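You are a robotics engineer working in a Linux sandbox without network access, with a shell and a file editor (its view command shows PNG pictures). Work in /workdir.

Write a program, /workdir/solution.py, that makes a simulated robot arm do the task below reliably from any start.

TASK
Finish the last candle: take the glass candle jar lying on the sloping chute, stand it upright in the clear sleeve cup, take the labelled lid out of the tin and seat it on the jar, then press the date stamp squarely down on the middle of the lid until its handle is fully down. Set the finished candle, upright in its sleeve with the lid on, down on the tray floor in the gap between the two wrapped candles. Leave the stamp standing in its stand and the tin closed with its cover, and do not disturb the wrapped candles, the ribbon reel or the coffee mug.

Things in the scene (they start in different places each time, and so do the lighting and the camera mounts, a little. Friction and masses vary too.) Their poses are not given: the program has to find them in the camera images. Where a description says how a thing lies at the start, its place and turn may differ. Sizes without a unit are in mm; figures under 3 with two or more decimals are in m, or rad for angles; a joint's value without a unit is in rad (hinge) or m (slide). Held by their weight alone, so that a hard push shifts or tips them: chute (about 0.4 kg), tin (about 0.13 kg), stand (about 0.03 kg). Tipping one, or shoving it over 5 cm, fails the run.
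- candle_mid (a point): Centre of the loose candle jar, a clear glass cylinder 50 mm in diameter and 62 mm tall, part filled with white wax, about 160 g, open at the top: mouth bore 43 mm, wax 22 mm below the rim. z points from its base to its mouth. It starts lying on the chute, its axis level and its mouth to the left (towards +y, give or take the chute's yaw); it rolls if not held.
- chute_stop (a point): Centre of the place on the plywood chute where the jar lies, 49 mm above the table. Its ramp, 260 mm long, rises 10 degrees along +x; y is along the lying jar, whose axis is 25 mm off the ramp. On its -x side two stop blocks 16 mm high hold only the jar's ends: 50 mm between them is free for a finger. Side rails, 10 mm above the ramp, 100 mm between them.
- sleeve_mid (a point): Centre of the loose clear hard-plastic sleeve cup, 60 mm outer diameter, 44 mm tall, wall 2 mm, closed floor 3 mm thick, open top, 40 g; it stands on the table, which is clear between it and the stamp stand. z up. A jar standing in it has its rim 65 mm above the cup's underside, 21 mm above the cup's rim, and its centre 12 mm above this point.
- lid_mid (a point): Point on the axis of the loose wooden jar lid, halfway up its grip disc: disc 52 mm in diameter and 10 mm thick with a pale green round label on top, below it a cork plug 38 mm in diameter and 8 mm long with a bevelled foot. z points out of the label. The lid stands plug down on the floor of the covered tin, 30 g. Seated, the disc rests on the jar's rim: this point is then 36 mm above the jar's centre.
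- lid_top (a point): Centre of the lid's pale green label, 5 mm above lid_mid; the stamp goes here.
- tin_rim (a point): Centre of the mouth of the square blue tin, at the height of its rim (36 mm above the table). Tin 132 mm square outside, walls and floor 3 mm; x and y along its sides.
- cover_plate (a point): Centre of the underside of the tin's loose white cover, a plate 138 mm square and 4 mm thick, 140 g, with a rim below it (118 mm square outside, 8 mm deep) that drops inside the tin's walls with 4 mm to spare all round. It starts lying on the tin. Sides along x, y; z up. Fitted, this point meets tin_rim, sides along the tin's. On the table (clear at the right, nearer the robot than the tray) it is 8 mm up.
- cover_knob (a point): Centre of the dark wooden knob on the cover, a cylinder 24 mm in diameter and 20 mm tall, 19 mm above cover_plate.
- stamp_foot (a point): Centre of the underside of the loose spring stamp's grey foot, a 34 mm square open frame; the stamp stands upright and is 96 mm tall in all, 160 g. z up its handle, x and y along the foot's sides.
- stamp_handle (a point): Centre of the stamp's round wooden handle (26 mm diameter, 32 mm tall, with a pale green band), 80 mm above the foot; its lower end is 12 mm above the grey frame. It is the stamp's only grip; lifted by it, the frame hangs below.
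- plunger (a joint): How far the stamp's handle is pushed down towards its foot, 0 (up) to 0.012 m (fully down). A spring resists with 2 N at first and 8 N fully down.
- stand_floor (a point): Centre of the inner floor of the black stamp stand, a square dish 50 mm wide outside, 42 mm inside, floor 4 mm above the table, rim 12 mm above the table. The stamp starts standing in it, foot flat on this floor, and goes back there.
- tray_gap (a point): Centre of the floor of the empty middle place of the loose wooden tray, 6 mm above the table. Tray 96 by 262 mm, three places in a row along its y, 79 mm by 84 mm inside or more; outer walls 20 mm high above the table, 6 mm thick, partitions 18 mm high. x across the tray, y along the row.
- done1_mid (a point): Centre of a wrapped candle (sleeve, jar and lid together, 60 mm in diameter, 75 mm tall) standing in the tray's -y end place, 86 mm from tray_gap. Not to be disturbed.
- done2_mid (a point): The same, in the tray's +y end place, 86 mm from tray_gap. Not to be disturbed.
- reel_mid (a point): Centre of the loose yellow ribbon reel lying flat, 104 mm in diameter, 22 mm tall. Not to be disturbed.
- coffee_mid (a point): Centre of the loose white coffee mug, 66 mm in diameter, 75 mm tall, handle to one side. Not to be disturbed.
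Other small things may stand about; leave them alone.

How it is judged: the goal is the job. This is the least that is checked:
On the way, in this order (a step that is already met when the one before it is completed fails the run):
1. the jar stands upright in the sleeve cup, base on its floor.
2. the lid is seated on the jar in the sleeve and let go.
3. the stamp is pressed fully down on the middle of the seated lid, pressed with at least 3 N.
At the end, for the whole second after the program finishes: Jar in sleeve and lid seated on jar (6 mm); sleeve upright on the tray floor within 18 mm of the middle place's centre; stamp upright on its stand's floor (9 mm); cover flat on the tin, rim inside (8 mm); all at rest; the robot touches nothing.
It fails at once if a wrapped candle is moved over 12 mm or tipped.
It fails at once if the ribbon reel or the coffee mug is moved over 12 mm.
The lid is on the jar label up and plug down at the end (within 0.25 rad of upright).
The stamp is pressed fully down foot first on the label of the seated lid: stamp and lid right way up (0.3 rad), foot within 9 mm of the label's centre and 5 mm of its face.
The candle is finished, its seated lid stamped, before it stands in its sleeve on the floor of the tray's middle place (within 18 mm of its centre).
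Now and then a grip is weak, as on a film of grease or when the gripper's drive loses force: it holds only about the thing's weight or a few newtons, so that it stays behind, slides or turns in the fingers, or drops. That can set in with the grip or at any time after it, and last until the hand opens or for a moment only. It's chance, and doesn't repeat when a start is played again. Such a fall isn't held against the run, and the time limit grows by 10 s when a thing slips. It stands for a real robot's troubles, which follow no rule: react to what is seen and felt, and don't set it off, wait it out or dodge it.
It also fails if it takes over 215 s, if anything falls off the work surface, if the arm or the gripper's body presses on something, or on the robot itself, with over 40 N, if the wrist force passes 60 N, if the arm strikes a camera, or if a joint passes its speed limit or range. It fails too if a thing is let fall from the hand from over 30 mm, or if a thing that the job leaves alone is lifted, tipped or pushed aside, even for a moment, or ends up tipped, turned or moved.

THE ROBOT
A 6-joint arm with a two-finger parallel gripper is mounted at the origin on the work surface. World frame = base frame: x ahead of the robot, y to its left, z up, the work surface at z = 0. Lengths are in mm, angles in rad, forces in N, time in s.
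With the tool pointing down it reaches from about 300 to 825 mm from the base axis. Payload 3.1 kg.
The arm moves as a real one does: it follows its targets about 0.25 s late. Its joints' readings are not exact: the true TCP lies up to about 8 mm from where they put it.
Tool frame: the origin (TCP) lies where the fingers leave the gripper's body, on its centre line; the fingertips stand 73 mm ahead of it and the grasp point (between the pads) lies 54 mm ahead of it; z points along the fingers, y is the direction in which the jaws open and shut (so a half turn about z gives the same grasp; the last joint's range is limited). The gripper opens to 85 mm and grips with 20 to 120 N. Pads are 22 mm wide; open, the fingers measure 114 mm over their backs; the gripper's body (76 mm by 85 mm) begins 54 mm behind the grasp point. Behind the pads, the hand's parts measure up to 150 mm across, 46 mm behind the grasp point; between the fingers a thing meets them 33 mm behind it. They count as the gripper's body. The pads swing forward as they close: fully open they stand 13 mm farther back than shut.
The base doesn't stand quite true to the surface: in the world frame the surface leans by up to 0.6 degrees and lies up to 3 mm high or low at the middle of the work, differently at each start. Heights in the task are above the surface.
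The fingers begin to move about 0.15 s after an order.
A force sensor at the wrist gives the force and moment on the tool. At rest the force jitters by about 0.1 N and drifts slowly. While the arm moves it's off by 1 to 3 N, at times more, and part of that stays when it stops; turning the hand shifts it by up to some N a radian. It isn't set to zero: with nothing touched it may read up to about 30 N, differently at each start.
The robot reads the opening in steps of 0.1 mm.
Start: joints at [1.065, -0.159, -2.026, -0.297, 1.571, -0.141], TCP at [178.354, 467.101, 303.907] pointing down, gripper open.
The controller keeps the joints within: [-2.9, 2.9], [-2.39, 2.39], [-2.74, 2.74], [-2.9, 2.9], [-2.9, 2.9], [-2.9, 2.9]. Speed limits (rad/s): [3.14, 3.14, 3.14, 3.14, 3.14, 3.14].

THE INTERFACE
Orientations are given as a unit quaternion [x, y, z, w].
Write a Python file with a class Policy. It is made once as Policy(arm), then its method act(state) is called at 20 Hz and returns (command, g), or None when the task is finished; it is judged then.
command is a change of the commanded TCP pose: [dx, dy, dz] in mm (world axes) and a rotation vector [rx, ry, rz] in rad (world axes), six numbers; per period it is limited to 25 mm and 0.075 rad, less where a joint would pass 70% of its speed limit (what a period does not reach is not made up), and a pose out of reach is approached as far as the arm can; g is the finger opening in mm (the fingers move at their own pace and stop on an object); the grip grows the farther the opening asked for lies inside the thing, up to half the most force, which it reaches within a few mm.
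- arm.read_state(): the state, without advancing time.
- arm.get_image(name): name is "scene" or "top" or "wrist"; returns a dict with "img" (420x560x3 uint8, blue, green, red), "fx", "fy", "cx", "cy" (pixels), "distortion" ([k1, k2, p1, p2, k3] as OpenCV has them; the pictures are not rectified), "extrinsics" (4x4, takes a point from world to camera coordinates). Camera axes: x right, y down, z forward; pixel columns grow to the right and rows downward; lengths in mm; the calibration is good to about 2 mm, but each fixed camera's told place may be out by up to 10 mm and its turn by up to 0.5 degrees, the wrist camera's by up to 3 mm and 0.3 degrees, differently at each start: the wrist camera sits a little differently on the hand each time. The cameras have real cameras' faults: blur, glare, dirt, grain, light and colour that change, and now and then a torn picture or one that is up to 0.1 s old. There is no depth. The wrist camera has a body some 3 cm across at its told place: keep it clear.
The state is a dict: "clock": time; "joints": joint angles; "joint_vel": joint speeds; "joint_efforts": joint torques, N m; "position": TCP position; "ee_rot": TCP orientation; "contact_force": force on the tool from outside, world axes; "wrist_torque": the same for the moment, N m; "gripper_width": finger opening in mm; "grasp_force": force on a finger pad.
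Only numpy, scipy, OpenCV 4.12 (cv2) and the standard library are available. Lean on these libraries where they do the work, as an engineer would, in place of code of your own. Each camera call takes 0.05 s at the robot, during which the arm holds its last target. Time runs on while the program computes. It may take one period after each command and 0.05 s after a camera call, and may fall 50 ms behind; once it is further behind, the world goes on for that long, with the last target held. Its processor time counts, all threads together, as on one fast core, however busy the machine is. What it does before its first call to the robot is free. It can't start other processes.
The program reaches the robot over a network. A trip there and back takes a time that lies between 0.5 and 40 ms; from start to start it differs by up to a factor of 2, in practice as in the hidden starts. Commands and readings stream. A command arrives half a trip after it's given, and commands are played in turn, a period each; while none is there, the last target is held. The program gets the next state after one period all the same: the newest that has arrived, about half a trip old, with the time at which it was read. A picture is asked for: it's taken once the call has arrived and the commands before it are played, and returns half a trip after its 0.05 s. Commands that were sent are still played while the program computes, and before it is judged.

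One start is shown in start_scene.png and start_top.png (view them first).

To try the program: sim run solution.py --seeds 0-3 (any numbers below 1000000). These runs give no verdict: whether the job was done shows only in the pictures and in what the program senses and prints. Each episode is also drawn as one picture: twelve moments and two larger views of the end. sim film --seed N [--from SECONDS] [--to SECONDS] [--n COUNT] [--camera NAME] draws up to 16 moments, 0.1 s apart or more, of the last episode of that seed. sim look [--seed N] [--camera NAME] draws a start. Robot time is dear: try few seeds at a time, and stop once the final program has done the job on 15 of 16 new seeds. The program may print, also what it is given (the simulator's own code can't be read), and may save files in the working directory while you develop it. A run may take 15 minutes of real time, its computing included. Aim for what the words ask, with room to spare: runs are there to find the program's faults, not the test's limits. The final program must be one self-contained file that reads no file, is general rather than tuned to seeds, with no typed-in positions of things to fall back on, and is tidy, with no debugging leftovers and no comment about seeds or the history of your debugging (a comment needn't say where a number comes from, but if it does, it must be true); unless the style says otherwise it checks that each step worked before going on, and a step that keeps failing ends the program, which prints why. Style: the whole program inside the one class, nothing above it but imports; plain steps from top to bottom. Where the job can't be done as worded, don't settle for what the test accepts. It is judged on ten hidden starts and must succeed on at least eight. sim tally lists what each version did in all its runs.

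View /workdir/start_scene.png

View /workdir/start_top.png

```bash
cd /workdir; ls -la; sim --help; sim run --help; sim look --help; sim film --help; nproc; python3 -c "import sys; print(sys.version)"; pip list 2>/dev/null
```

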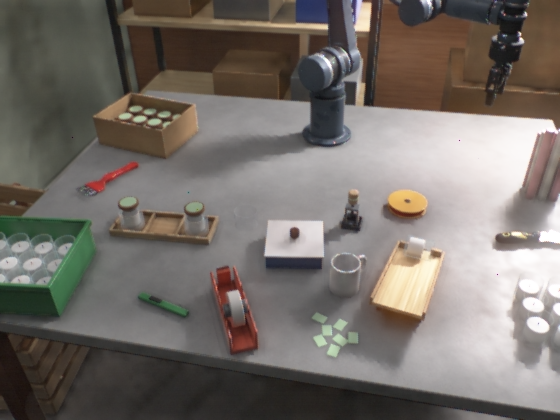

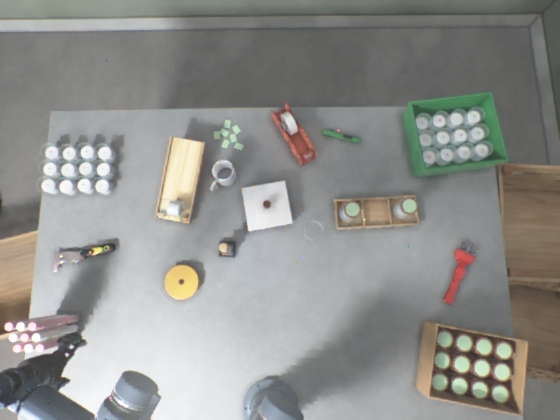

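```text
total 536
drwxr-xr-x  3 agent agent   4096 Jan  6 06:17 .
drwxr-xr-x 23 root  root    4096 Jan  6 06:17 ..
drwxr-xr-x  2 agent agent   4096 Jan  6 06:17 pics
-rw-r--r--  1 agent agent 266764 Jan  1  1970 start_scene.png
-rw-r--r--  1 agent agent 265936 Jan  1  1970 start_top.png
usage: sim [-h] {run,look,film,tally} ...

positional arguments:
  {run,look,film,tally}

options:
  -h, --help            show this help message and exit
usage: sim run [-h] [--seeds SEEDS] [--film] program

positional arguments:
  program

options:
  -h, --help     show this help message and exit
  --seeds SEEDS
  --film
usage: sim look [-h] [--seed SEED] [--camera CAMERA]

options:
  -h, --help       show this help message and exit
  --seed SEED
  --camera CAMERA
usage: sim film [-h] [--seed SEED] [--from START] [--to STOP] [--n N]
                [--camera CAMERA]

options:
  -h, --help       show this help message and exit
  --seed SEED
  --from START
  --to STOP
  --n N
  --camera CAMERA
4
3.13.15 (main, Aug  5 2026, 12:25:43) [GCC 15.3.0]
```

```bash
cd /workdir; for s in 0 1 2; do sim look --seed $s; done; sim look --seed 0 --camera wrist; sim look --seed 0 --camera top; ls pics; sim tally
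```

```text
picture: /workdir/pics/look_1.png
picture: /workdir/pics/look_2.png
picture: /workdir/pics/look_3.png
picture: /workdir/pics/look_4.png
picture: /workdir/pics/look_5.png
look_1.png
look_2.png
look_3.png
look_4.png
look_5.png
no runs yet
```

View /workdir/pics/look_1.png

View /workdir/pics/look_2.png

View /workdir/pics/look_4.png

View /workdir/pics/look_5.png

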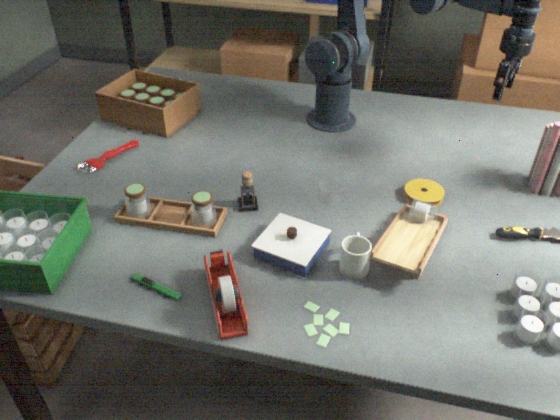

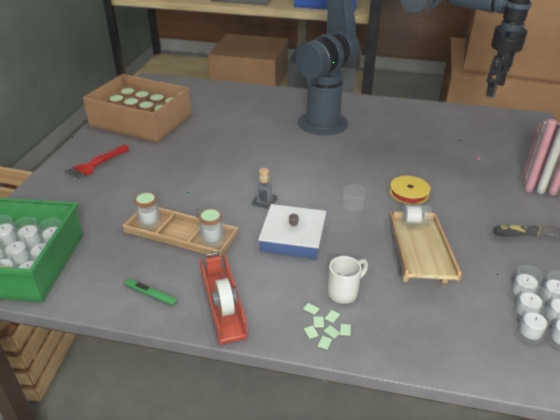

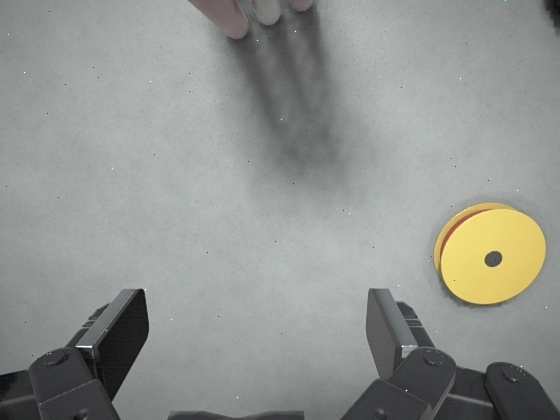

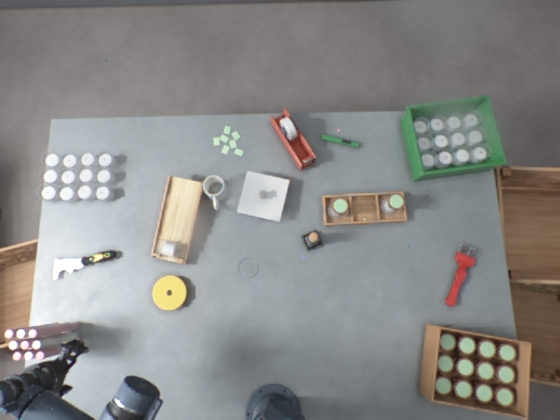

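```bash
cd /workdir; cat > dev/probe1.py <<'E'
import numpy as np, pickle, os, time, glob
from scipy.spatial.transform import Rotation as R
class Policy:
    def __init__(s,arm):
        s.arm=arm; s.gen=None; s.log=[]; s.pics=[]; s.g=85
    def act(s,st):
        s.st=st
        if s.gen is None:
            s.p=np.array(st['position']); s.r=R.from_quat(st['ee_rot']); s.gen=s.run()
        s.log.append((st,s.p.copy(),s.r.as_quat()))
        return next(s.gen,None)
    def move(s,p,r,v=300,w=1.0):
        p=np.array(p,float);p0=s.p.copy();r0=s.r; d=(r*r0.inv()).as_rotvec()
        n=int(max(np.linalg.norm(p-p0)/v,np.linalg.norm(d)/w,0.3)*1.5*20)+1
        for i in range(1,n+1):
            u=i/n;u=u*u*(3-2*u)
            pn=p0+u*(p-p0);rn=R.from_rotvec(u*d)*r0
            c=np.r_[pn-s.p,(rn*s.r.inv()).as_rotvec()];s.p=pn;s.r=rn
            yield c,s.g
    def wait(s,t):
        for i in range(int(t*20)): yield np.zeros(6),s.g
    def snap(s,n,k,tag):
        for i in range(k): s.pics.append((tag,n,s.arm.get_image(n),s.arm.read_state()))
    def down(s,yaw): return R.from_euler('z',yaw)*R.from_euler('x',np.pi)
    def run(s):
        s.snap('top',5,'start');s.snap('scene',5,'start')
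        for i,(p,y) in enumerate([((520,280,230),0),((450,0,230),0),((520,-250,230),0)]):
            yield from s.move(p,s.down(y)); yield from s.wait(.7)
            s.snap('wrist',3,'s%d'%i)
        n=len(glob.glob('dev/data/p1_*'))
        pickle.dump((s.log,s.pics),open('dev/data/p1_%02d.pkl'%n,'wb'))
E
time sim run dev/probe1.py --seeds 0-7
```

```text
seed 0: ran (9.21 s)
  peaks (forces smoothed over 0.04 s; joint_speed as a share of its limit): {'wrist_N': 2.68, 'joint_speed': 0.17}
seed 1: ran (9.21 s)
  peaks (forces smoothed over 0.04 s; joint_speed as a share of its limit): {'wrist_N': 2.75, 'joint_speed': 0.18}
seed 2: ran (9.17 s)
  peaks (forces smoothed over 0.04 s; joint_speed as a share of its limit): {'wrist_N': 2.86, 'joint_speed': 0.17}
seed 3: ran (9.22 s)
  peaks (forces smoothed over 0.04 s; joint_speed as a share of its limit): {'wrist_N': 2.96, 'joint_speed': 0.18}
seed 4: ran (9.17 s)
  peaks (forces smoothed over 0.04 s; joint_speed as a share of its limit): {'wrist_N': 2.63, 'joint_speed': 0.17}
seed 5: ran (9.2 s)
  peaks (forces smoothed over 0.04 s; joint_speed as a share of its limit): {'wrist_N': 2.58, 'joint_speed': 0.17}
seed 6: ran (9.22 s)
  peaks (forces smoothed over 0.04 s; joint_speed as a share of its limit): {'wrist_N': 2.63, 'joint_speed': 0.17}
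seed 7: ran (9.2 s)
  peaks (forces smoothed over 0.04 s; joint_speed as a share of its limit): {'wrist_N': 2.7, 'joint_speed': 0.17}
seed 0 drawn, picture: /workdir/pics/film_10_0.png
seed 1 drawn, picture: /workdir/pics/film_10_1.png
seed 2 drawn, picture: /workdir/pics/film_10_2.png
seed 3 drawn, picture: /workdir/pics/film_10_3.png
seed 4 drawn, picture: /workdir/pics/film_10_4.png
seed 5 drawn, picture: /workdir/pics/film_10_5.png
seed 6 drawn, picture: /workdir/pics/film_10_6.png
seed 7 drawn, picture: /workdir/pics/film_10_7.png
8 run

real	1m58.381s
user	0m0.039s
sys	0m0.027s
```

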